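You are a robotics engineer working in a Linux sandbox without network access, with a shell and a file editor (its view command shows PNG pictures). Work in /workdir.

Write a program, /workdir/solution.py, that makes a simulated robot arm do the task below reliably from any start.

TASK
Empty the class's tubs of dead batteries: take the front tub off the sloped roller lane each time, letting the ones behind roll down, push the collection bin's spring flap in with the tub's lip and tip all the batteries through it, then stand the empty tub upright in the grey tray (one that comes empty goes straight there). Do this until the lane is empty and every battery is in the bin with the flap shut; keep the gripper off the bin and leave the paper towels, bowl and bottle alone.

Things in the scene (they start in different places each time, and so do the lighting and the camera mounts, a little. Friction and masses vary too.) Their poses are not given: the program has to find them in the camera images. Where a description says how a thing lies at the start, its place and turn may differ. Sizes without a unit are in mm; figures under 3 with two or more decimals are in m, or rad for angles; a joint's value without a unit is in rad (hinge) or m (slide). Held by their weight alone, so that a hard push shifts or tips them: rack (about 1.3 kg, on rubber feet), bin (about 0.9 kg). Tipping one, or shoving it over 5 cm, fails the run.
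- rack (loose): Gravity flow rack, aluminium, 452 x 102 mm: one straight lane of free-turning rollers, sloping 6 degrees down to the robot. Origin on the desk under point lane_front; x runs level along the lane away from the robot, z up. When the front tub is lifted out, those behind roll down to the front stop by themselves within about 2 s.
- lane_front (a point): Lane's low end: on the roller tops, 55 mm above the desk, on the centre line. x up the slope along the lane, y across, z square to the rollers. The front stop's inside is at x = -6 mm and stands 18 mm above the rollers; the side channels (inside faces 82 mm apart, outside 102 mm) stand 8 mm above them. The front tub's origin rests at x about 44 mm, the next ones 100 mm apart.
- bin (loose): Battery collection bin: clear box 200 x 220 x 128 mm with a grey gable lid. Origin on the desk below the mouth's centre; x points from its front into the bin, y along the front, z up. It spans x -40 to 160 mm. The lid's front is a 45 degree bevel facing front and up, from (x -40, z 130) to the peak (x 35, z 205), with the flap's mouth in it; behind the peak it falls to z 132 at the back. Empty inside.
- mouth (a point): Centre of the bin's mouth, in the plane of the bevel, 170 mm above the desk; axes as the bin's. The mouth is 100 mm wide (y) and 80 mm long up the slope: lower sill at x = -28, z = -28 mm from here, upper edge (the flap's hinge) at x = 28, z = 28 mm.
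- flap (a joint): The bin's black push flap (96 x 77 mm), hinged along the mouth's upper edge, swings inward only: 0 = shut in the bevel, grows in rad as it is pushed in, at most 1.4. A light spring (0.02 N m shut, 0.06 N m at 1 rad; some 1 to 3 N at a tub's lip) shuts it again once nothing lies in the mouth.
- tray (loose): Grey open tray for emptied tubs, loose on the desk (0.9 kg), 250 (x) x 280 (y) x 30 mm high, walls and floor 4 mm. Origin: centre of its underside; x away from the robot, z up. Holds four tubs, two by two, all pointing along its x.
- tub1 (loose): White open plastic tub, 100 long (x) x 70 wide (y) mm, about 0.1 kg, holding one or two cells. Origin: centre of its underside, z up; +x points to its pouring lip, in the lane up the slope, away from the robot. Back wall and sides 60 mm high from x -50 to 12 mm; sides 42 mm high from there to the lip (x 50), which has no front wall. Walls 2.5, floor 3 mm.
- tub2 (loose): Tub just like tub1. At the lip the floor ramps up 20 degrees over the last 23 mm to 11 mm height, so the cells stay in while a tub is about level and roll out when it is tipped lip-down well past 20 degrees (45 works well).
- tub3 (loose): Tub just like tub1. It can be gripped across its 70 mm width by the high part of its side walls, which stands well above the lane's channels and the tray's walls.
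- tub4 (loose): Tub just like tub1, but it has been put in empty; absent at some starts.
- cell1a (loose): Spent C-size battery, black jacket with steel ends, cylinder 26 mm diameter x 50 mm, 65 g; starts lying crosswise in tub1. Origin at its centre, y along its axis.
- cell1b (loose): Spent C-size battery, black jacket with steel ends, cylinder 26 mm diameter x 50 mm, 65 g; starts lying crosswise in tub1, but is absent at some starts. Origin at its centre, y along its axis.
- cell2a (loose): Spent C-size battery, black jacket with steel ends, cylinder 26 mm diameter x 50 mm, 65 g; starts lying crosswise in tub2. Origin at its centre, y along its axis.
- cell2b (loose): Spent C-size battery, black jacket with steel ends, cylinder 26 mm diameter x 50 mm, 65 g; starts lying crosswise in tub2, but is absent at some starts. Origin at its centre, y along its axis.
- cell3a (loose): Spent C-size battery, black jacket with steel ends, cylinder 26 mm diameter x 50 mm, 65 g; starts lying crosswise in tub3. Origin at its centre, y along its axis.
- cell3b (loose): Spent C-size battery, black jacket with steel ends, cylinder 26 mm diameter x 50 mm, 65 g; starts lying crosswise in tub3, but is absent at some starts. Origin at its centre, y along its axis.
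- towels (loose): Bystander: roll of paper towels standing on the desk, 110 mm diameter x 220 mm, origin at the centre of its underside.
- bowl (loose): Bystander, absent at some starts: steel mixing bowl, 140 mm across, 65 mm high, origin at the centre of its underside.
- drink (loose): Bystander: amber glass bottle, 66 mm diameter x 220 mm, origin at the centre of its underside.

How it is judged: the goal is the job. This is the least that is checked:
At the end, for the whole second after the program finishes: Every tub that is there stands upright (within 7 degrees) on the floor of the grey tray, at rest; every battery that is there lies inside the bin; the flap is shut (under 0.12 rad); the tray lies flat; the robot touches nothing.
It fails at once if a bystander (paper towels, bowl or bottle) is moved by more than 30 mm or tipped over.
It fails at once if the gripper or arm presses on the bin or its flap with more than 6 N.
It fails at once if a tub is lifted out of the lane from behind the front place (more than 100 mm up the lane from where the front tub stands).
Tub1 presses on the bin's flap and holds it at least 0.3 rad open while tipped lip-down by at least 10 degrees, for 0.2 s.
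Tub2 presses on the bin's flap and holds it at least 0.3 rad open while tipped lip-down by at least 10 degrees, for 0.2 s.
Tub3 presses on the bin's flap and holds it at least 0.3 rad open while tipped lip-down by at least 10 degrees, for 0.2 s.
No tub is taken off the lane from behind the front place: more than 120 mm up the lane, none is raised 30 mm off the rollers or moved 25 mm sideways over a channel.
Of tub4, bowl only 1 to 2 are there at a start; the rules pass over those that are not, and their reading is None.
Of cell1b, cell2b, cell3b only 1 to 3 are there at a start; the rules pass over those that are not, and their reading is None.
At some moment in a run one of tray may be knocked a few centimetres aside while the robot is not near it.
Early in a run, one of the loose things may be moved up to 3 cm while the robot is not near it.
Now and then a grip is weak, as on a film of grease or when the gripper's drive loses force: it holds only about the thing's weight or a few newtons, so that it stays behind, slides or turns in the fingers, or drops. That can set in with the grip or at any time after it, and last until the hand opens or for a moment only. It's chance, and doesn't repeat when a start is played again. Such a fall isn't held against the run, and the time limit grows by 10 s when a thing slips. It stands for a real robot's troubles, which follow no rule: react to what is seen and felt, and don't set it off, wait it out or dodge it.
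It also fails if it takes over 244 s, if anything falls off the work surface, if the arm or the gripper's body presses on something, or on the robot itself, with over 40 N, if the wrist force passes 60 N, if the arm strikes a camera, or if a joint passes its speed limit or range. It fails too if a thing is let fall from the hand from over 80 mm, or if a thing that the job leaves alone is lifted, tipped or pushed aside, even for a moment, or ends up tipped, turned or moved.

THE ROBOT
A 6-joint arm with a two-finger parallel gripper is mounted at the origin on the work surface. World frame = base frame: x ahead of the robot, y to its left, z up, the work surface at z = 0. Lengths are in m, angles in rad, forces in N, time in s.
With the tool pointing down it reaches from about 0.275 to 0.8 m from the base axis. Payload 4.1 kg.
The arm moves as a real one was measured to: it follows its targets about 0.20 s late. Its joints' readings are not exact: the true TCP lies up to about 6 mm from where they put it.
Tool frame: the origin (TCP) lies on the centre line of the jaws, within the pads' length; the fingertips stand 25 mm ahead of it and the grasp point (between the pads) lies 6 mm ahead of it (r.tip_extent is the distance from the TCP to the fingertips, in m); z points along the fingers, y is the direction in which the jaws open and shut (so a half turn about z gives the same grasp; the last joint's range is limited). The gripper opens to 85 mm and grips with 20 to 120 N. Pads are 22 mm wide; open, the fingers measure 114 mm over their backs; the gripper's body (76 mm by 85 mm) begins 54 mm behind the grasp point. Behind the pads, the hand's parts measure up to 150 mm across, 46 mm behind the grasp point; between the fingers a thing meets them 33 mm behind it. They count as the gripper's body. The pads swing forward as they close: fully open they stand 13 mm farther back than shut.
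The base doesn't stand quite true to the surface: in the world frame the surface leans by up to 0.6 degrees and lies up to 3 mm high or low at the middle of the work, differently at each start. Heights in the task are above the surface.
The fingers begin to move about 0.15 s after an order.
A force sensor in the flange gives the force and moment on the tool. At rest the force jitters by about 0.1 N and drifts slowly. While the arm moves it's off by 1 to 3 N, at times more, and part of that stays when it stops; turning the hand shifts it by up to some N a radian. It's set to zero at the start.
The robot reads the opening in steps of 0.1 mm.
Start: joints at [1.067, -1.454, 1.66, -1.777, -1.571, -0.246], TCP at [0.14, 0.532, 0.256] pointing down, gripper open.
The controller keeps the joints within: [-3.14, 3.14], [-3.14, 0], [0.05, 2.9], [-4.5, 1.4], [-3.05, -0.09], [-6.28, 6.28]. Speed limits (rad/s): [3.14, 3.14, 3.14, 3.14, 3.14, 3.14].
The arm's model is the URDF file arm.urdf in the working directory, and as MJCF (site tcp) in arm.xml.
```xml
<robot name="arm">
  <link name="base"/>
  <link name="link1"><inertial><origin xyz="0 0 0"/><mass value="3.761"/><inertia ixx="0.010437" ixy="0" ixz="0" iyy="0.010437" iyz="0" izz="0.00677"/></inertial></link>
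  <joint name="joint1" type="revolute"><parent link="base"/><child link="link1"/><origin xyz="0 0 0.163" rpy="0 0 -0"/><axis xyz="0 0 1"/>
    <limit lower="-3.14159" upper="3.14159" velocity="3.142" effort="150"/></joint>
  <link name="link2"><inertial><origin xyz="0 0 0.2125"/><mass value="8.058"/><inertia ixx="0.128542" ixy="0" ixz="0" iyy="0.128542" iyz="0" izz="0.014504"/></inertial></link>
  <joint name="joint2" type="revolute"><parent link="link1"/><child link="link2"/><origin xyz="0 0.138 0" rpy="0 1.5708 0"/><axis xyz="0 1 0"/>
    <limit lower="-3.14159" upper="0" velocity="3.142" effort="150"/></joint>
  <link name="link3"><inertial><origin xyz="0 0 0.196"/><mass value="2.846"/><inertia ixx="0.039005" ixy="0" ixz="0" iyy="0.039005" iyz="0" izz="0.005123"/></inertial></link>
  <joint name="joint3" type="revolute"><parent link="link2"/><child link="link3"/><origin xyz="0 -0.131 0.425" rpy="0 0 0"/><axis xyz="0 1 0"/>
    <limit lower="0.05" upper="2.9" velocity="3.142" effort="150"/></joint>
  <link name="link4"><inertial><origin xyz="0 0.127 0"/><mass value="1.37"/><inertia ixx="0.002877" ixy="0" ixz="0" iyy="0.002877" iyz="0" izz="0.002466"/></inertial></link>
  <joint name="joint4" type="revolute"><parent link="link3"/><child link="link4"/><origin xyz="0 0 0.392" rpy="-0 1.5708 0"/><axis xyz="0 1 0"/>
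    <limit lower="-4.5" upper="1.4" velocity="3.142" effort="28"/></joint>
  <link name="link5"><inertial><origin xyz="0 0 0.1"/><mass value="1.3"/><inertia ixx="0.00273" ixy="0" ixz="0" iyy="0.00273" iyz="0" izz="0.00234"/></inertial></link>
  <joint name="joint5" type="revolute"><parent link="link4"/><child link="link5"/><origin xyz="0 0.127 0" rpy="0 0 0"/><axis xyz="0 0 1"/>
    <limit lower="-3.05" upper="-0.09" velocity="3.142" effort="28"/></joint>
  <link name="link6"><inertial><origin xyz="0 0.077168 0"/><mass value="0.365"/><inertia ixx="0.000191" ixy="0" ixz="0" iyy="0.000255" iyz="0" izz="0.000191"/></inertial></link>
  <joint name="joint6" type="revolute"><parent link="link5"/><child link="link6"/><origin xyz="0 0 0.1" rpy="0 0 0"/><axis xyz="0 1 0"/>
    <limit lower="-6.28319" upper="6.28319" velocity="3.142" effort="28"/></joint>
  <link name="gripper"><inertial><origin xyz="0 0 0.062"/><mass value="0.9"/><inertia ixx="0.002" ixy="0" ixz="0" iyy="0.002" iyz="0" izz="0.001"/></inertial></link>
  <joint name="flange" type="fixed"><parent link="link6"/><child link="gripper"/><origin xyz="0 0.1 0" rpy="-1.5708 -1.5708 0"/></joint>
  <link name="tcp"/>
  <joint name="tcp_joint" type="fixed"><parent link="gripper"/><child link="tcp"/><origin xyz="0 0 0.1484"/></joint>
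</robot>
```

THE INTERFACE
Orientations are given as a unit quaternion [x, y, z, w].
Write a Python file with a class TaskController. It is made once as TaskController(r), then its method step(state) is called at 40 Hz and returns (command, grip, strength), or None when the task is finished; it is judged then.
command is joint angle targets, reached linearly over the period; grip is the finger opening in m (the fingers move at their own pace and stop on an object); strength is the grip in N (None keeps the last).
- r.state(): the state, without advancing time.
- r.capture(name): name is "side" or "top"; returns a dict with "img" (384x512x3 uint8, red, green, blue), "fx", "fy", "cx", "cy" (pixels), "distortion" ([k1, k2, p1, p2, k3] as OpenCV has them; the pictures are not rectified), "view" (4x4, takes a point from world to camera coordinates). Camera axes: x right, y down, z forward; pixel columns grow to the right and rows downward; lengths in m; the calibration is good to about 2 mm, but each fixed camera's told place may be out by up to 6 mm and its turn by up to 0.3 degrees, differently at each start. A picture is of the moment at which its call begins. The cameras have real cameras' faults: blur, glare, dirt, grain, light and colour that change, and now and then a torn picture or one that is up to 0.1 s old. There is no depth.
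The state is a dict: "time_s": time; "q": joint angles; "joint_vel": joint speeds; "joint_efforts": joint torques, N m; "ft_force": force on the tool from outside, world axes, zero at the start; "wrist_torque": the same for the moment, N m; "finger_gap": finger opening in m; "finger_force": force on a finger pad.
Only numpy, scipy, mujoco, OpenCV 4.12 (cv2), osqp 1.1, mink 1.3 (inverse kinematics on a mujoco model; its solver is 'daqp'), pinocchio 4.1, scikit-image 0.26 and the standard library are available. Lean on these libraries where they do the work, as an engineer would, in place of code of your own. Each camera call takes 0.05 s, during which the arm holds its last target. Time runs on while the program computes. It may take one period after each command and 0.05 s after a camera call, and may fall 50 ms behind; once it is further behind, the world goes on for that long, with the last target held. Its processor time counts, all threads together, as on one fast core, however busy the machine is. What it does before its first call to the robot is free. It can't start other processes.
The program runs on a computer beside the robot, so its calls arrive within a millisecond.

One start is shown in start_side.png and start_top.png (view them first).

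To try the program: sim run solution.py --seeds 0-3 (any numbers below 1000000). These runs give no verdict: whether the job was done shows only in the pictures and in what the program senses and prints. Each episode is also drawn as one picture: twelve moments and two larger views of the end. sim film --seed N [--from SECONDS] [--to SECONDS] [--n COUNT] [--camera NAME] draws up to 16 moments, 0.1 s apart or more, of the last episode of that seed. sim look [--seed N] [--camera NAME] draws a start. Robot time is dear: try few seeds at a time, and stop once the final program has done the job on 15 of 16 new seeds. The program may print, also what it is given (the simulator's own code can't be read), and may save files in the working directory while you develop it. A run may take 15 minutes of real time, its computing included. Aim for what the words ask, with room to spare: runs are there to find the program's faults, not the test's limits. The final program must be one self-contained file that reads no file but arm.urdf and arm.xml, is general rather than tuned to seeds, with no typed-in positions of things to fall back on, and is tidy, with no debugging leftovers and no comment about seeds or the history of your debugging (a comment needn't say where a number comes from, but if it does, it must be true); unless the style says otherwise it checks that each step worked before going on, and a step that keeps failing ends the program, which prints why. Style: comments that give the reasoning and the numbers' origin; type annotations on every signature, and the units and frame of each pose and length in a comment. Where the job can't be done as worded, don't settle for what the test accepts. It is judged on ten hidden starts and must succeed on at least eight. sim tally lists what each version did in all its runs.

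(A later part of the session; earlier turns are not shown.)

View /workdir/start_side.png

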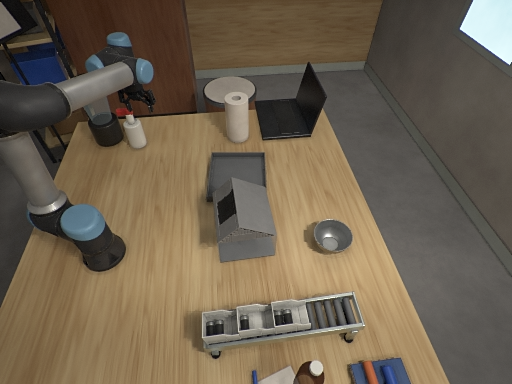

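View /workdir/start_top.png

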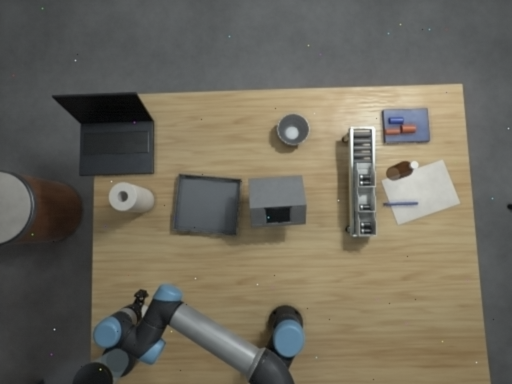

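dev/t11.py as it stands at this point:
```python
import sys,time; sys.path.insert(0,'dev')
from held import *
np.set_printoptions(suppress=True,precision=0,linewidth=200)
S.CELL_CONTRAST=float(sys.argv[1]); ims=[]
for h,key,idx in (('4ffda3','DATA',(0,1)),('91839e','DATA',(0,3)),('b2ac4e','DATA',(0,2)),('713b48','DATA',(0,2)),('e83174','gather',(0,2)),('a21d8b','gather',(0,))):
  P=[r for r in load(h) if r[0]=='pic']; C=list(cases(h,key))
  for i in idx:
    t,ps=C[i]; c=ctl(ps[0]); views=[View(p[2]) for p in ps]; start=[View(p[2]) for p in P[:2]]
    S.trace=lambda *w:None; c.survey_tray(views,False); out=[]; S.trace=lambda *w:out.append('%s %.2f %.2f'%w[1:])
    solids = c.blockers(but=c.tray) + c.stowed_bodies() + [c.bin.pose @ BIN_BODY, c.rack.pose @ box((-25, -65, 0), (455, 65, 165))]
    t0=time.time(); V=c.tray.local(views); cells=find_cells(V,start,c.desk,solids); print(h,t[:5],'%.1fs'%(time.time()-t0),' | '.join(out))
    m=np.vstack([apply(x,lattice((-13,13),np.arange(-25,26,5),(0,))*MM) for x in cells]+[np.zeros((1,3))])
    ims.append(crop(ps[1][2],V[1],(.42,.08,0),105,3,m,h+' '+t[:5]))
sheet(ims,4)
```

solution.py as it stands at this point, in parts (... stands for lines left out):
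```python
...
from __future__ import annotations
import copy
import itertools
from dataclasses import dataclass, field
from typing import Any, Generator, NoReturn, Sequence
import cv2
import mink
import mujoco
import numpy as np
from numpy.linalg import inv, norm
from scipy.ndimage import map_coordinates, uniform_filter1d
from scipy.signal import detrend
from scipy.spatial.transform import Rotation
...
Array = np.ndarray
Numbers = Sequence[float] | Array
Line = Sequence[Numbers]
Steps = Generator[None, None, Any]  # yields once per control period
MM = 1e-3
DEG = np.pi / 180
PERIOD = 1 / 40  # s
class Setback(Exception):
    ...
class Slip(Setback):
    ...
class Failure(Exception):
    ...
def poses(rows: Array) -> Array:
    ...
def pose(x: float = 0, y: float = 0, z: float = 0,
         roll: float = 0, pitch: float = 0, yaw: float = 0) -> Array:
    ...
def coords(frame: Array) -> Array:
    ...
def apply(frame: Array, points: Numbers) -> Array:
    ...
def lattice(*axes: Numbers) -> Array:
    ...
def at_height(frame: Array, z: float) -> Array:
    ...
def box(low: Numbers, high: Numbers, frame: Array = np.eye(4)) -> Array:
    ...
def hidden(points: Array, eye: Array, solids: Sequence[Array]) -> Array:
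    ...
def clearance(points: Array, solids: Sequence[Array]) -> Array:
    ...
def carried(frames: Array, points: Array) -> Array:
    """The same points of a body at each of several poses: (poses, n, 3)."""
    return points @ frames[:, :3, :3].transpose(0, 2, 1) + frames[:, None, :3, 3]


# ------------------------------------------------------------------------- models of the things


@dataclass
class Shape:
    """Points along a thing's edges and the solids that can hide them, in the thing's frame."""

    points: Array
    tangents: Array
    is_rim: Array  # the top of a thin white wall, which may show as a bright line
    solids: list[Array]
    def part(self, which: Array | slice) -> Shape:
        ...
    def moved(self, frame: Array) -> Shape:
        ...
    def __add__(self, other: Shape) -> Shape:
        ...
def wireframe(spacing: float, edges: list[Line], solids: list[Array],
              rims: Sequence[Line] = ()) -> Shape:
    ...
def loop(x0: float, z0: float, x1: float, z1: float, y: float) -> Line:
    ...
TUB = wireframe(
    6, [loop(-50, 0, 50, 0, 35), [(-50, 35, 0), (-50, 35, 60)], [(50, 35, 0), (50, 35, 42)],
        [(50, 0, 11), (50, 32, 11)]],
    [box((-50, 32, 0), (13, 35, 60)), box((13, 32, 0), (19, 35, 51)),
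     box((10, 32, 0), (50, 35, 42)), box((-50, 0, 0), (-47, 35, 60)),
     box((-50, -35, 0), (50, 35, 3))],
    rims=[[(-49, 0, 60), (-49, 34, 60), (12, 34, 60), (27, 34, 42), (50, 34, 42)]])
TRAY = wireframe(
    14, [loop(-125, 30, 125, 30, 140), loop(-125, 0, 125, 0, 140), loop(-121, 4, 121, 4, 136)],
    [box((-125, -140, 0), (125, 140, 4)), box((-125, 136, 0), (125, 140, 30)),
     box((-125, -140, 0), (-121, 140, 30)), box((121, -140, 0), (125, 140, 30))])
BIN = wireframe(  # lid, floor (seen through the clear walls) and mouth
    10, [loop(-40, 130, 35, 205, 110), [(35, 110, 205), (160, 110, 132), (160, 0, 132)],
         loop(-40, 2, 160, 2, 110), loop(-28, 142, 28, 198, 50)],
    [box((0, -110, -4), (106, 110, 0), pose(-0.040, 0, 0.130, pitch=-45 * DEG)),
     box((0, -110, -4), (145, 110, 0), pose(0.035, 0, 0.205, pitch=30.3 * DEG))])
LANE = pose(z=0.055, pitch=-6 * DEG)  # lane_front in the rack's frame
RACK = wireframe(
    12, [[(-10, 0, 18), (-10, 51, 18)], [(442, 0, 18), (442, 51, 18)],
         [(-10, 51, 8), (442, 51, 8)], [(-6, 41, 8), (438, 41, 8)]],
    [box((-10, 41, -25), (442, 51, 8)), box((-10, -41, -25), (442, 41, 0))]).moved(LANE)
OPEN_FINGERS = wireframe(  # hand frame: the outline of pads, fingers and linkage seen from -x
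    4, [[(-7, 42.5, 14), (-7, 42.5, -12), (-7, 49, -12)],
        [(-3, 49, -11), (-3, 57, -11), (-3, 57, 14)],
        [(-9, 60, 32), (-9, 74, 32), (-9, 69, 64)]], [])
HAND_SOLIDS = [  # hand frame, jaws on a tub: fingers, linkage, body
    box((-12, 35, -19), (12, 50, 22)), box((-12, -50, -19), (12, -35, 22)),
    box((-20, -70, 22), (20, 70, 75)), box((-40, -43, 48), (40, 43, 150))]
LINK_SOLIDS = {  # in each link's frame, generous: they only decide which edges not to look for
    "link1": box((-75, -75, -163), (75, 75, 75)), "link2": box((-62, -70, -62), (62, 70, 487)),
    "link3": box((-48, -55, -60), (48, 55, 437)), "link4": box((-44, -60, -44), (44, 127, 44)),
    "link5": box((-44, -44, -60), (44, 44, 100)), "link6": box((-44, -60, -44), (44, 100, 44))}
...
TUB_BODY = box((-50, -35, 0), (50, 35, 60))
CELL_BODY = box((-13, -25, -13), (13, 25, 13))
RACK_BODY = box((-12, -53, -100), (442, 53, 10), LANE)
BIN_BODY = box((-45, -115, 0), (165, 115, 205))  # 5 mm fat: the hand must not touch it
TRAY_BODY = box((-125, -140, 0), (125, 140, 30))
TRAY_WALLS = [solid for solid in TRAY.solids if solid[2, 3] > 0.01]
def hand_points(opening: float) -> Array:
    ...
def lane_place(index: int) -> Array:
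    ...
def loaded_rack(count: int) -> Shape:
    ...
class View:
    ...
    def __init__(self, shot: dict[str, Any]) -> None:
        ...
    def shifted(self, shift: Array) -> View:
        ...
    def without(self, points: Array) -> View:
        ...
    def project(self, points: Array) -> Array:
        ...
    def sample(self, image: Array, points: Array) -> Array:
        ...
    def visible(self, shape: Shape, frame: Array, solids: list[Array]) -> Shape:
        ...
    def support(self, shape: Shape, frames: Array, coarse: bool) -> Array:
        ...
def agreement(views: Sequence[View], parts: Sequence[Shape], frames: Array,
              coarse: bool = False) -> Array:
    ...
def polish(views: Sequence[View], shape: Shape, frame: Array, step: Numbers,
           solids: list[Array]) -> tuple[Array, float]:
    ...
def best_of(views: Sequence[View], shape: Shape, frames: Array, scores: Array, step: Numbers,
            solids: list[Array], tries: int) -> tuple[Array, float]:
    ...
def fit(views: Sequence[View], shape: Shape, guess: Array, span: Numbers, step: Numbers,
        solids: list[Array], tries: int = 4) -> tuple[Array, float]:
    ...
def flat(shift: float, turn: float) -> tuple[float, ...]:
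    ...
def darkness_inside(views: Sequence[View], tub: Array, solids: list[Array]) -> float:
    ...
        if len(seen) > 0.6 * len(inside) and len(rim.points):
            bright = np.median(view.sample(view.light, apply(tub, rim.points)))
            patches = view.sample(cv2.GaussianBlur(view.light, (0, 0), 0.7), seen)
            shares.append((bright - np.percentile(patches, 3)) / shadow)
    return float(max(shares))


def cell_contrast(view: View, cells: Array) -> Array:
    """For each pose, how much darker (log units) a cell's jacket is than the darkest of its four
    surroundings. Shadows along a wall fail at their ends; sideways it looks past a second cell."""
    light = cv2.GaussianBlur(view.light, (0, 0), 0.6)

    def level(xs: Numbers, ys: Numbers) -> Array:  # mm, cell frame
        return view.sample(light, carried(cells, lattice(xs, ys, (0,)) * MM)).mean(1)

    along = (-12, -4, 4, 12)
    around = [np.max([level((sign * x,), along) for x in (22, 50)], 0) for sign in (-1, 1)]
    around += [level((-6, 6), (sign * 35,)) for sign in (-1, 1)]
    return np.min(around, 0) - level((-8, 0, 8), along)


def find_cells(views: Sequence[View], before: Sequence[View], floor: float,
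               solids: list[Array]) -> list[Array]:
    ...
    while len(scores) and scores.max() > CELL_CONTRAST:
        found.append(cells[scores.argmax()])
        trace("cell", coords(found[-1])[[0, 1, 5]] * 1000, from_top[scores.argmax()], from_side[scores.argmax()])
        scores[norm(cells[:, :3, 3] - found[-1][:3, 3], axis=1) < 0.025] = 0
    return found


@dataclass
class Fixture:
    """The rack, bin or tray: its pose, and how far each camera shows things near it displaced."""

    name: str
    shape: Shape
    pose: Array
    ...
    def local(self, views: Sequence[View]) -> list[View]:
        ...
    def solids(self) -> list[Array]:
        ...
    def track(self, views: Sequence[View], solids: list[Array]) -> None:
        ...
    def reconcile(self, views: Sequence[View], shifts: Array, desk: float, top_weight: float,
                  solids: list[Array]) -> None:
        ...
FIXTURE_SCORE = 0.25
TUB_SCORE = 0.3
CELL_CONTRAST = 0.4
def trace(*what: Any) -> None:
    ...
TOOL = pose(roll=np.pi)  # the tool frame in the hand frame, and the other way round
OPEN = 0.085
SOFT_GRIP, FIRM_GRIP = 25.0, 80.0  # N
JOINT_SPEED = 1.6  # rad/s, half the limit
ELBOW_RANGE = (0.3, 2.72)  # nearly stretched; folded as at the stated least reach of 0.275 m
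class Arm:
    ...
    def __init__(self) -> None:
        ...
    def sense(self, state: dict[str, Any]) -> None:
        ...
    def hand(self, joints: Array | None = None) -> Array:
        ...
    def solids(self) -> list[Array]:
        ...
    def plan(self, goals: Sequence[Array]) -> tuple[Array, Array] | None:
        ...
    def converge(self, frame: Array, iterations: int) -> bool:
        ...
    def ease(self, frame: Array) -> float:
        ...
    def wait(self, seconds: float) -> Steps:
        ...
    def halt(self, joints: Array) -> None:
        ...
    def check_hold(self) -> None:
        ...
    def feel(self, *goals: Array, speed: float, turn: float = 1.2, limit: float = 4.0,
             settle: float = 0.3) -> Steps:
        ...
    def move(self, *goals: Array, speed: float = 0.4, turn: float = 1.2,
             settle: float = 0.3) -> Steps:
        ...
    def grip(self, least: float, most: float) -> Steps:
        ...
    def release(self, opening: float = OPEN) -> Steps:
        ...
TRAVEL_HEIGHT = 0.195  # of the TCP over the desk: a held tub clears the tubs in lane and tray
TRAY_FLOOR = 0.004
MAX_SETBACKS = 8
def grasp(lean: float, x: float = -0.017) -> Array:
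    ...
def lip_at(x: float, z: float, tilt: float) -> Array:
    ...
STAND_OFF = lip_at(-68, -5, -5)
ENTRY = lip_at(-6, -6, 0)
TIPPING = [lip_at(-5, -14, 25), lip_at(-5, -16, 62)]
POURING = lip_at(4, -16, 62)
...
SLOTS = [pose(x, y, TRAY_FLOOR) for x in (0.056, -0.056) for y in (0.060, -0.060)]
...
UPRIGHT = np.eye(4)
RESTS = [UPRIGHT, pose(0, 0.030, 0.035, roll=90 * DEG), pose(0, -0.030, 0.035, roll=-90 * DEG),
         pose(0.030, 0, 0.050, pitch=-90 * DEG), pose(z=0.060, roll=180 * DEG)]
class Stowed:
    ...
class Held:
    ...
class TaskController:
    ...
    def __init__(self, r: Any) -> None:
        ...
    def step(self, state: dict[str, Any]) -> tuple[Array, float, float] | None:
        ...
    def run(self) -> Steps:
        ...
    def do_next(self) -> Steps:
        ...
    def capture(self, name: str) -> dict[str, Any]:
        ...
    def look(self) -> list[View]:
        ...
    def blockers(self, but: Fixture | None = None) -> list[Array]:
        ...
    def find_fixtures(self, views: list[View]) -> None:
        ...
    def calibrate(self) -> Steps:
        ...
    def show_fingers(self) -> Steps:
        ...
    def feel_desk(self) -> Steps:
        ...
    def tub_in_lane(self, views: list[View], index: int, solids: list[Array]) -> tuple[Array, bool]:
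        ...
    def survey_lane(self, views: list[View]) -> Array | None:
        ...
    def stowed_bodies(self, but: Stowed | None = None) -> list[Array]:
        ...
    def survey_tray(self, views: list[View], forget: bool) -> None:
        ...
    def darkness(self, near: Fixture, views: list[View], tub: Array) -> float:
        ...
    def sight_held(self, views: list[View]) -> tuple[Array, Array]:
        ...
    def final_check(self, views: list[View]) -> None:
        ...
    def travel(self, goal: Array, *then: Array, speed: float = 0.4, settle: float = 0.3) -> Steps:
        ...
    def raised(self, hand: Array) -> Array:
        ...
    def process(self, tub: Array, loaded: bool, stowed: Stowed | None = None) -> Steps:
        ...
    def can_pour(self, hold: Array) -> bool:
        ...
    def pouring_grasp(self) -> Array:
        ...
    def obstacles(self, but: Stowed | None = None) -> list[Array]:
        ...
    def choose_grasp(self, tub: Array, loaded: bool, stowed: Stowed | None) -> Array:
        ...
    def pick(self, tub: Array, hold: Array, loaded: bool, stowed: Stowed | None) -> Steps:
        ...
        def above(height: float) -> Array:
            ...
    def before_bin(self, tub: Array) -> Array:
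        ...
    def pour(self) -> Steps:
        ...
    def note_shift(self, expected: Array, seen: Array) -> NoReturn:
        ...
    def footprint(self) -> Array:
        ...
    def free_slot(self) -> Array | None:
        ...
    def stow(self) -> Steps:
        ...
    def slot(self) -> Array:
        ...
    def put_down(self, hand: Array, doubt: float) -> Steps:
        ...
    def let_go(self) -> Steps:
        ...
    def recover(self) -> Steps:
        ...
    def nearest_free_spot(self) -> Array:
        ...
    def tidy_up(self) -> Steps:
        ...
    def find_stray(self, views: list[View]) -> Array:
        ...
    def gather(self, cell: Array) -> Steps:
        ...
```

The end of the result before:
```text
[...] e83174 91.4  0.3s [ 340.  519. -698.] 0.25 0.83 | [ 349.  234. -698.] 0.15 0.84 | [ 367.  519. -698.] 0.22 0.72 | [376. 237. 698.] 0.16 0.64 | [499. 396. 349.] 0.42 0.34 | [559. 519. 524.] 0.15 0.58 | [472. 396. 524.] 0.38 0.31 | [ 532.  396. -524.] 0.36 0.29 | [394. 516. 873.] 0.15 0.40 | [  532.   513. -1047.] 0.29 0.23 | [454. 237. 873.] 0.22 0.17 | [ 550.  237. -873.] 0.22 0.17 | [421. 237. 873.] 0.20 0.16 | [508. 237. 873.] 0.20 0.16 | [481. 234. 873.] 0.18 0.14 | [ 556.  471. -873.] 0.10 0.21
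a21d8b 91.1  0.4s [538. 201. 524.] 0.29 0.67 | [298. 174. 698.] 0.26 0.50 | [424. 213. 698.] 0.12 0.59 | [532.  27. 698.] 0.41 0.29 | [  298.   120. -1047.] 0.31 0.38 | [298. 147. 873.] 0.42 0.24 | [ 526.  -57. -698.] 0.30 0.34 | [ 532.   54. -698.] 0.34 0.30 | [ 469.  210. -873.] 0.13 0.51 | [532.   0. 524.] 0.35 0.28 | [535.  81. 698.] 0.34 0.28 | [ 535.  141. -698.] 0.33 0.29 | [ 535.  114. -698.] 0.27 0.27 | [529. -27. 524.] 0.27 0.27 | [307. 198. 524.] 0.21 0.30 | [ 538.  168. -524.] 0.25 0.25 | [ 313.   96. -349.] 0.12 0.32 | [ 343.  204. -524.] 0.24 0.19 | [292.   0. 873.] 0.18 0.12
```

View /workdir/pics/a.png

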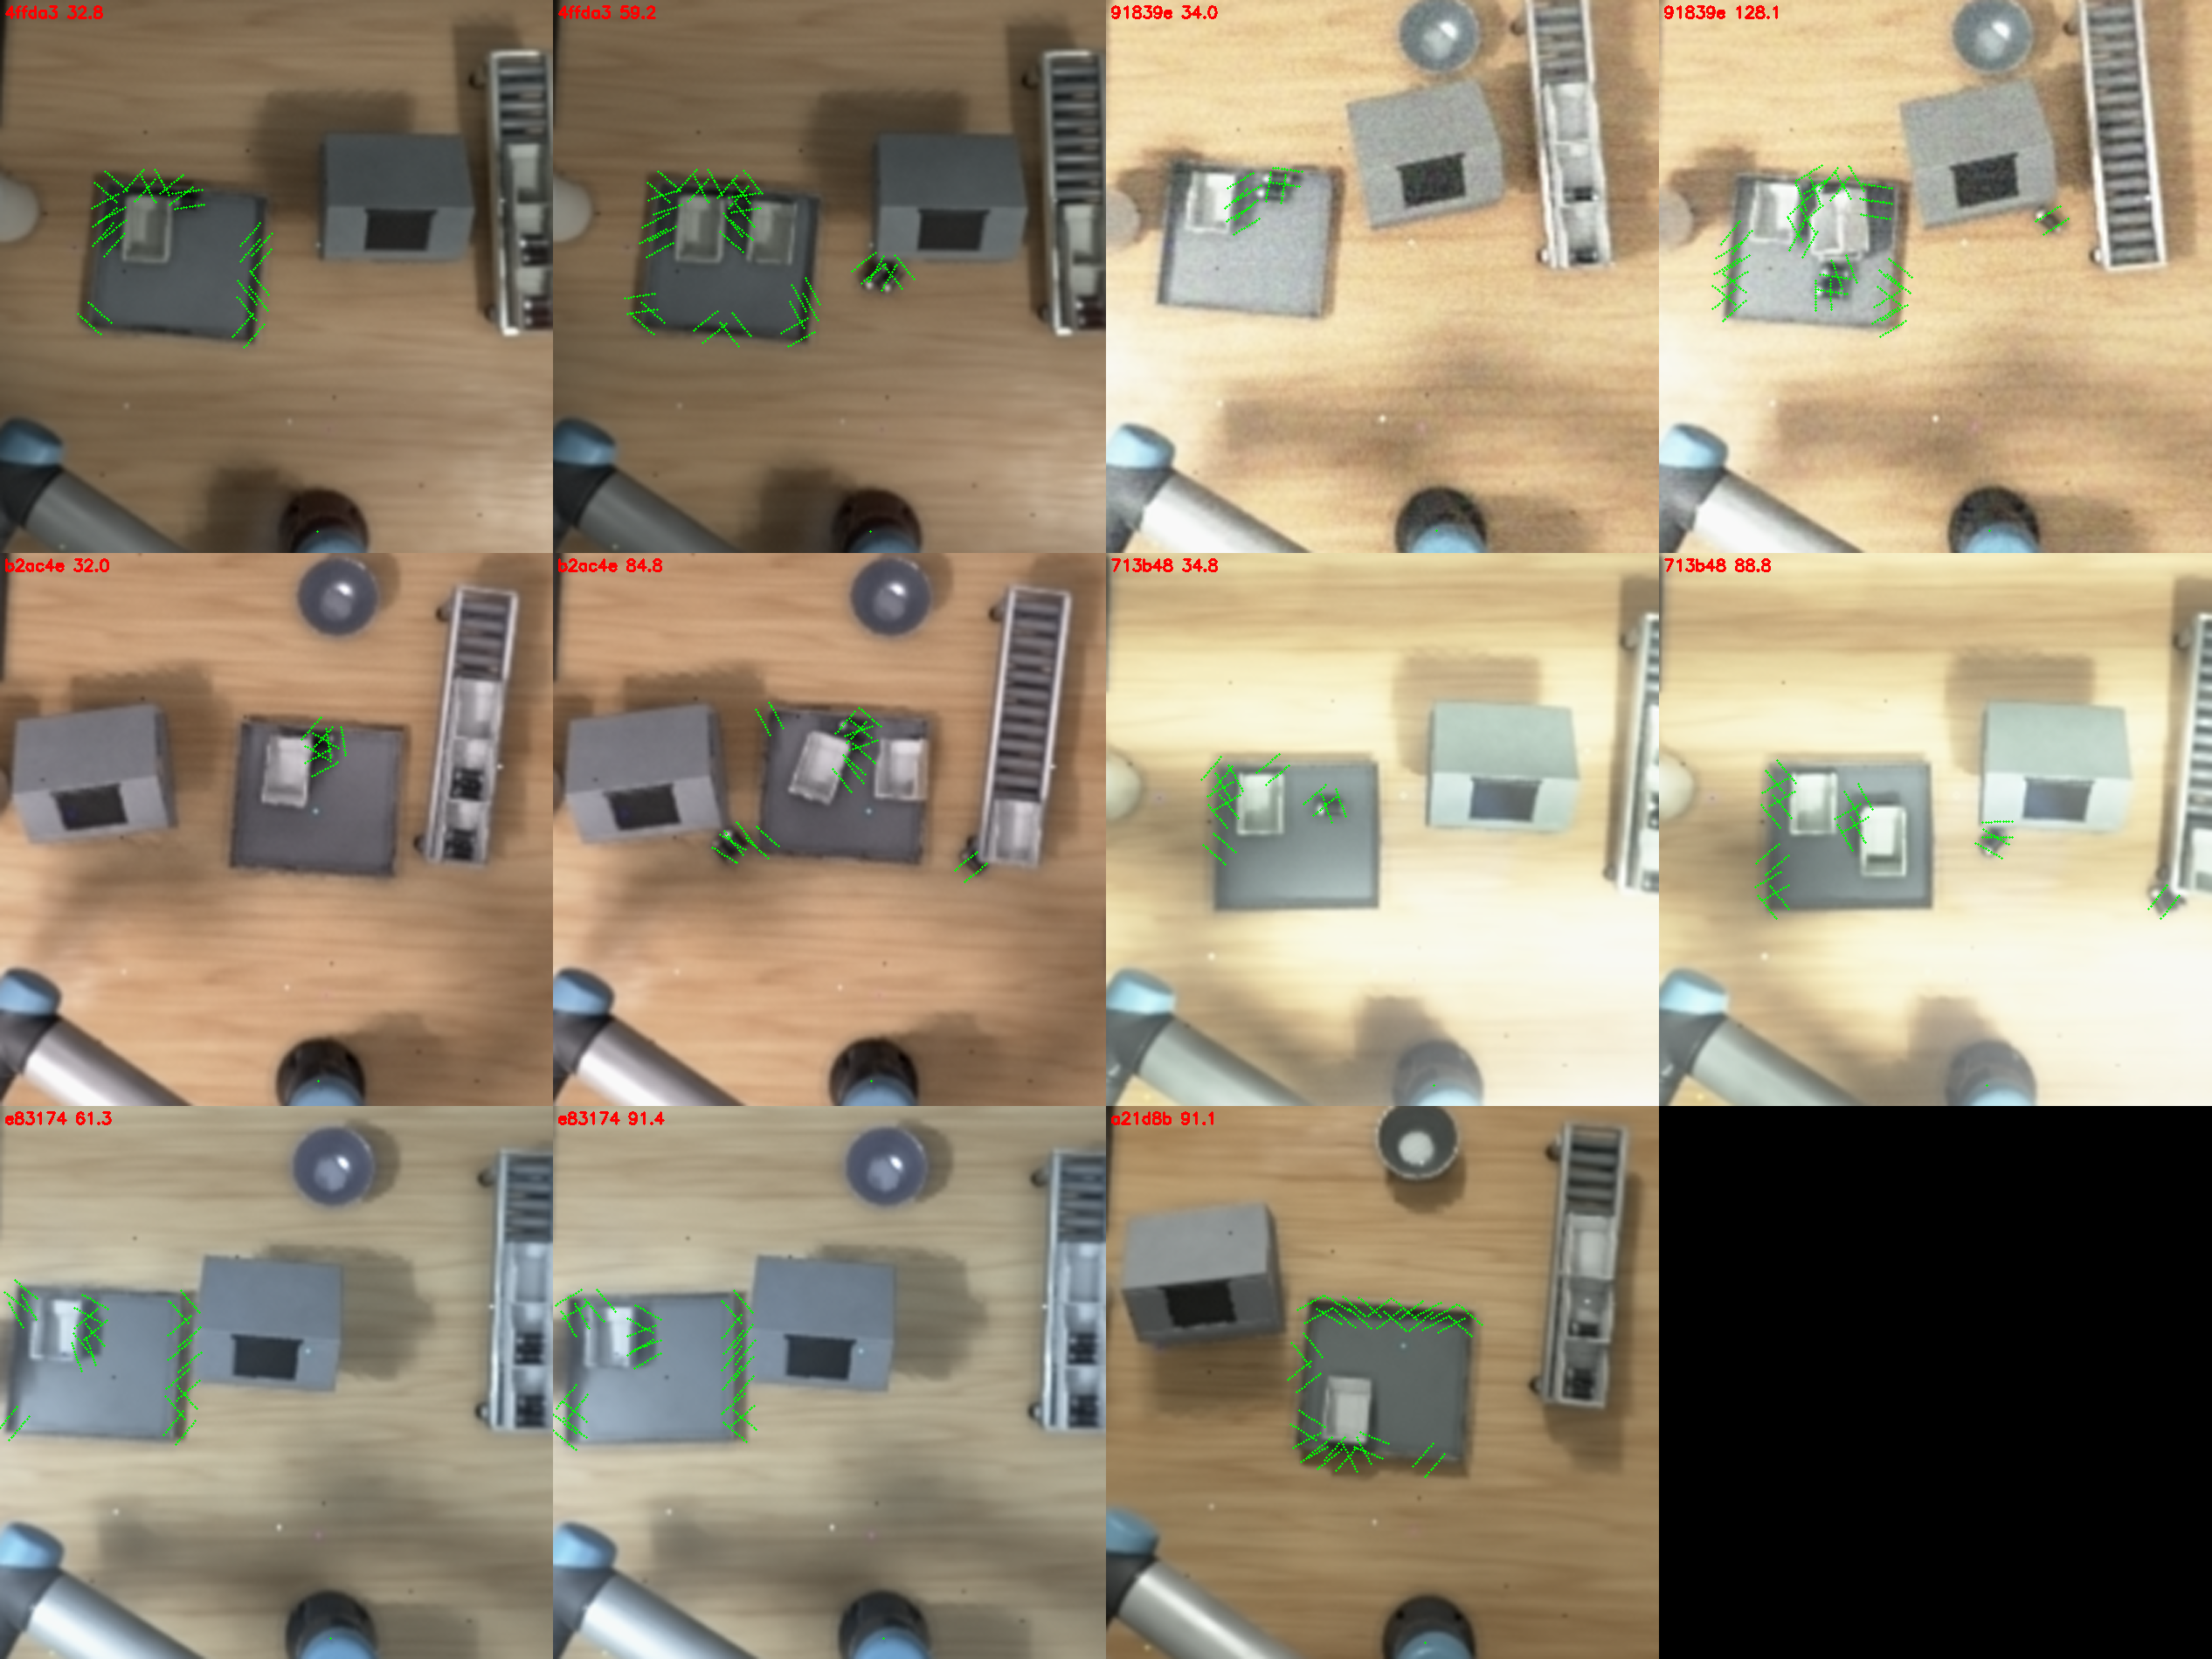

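```bash
cd /workdir; export OMP_NUM_THREADS=1 OPENBLAS_NUM_THREADS=1; python - <<'E'
s=open('solution.py').read()
i=s.index("def cell_contrast"); j=s.index("@dataclass\nclass Fixture")
s=s[:i]+'''def blob_contrast(view: View, spots: Array) -> Array:
    """How much darker (log units) each spot is than the darkest part of a ring round it. The ring
    takes in one cell or two side by side; a shadow along a wall runs through it and fails."""
    light = cv2.GaussianBlur(view.light, (0, 0), 0.8)
    angles = np.arange(0, 360, 15) * DEG
    ring = np.c_[np.cos(angles), np.sin(angles), 0 * angles]
    core, inner, outer = (view.sample(light, spots[:, None] + radius * ring)
                          for radius in (0.007, 0.032, 0.046))
    return np.maximum(inner, outer).min(1) - core.mean(1)


def find_cells(views: Sequence[View], before: Sequence[View], floor: float,
               solids: list[Array]) -> list[Array]:
    """Poses of cells on the desk or in the tray (at about world z `floor`): dark blobs of their
    size that were not there `before`, seen from above and, unless hidden, from the side."""
    side, top = views
    spots = lattice(np.arange(0.1, 0.85, 0.003), np.arange(-0.6, 0.7, 0.003), (floor + 0.013,))
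    darkened = top.sample(cv2.GaussianBlur(before[1].light - top.light, (0, 0), 1.5), spots)
    spots = spots[darkened - np.median(darkened) > 0.2]
    spots = spots[~hidden(spots, top.eye, solids)]
    from_top = blob_contrast(top, spots)
    from_side = np.where(hidden(spots, side.eye, solids), from_top, blob_contrast(side, spots))
    scores, found = np.minimum(from_top + 0.1, (from_top + from_side) / 2), []
    turns = poses(lattice(*[(0,)] * 5, np.arange(-90, 90, 10) * DEG))
    while len(scores) and scores.max() > CELL_CONTRAST:
        frames = pose(*spots[scores.argmax()]) @ turns
        # The steel ends are bright, and the jacket between them is dark.
        jacket, ends = (sum(view.sample(view.light, carried(frames, lattice(xs, ys, (0,)) * MM))
                            .mean(1) for view in views)
                        for xs, ys in (((-5, 5), (-14, -7, 7, 14)), ((-19, 19), (-8, 0, 8))))
        found.append(frames[(ends - jacket).argmax()])
        trace("cell", coords(found[-1])[[0, 1, 5]] * 1000, from_top[scores.argmax()], from_side[scores.argmax()])
        scores[norm(spots - found[-1][:3, 3], axis=1) < 0.04] = 0
    return found


'''+s[j:]
open('solution.py','w').write(s)
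E
python dev/t11.py 0.14
```

View /workdir/pics/a.png

```text
4ffda3 32.8  0.2s [ 553.  240. -524.] 0.31 0.24
4ffda3 59.2  0.2s [424. -12. 175.] 0.52 0.68 | [  535.   228. -1571.] 0.24 0.24
91839e 34.0  0.1s [580. 252. 524.] 0.43 0.43
91839e 128.1 0.2s [  508.  -120. -1047.] 0.41 0.41 | [415. 240. 698.] 0.47 0.32 | [ 571.  177. -698.] 0.16 0.16 | [580. 249. 175.] 0.15 0.15
b2ac4e 32.0  0.0s [  568.    12. -1396.] 0.69 0.19
b2ac4e 84.8  0.1s [ 241. -441. -175.] 0.67 0.61 | [ 580.   42. -698.] 0.51 0.19 | [385. 252.   0.] 0.52 0.00
713b48 34.8  0.1s [ 469.  165. -349.] 0.34 0.53
713b48 88.8  0.1s [406. -18. 175.] 0.52 0.52
e83174 61.3  0.1s 
e83174 91.4  0.1s [  505.   396. -1396.] 0.15 0.15
a21d8b 91.1  0.2s [304. 129.   0.] 0.19 0.21
```

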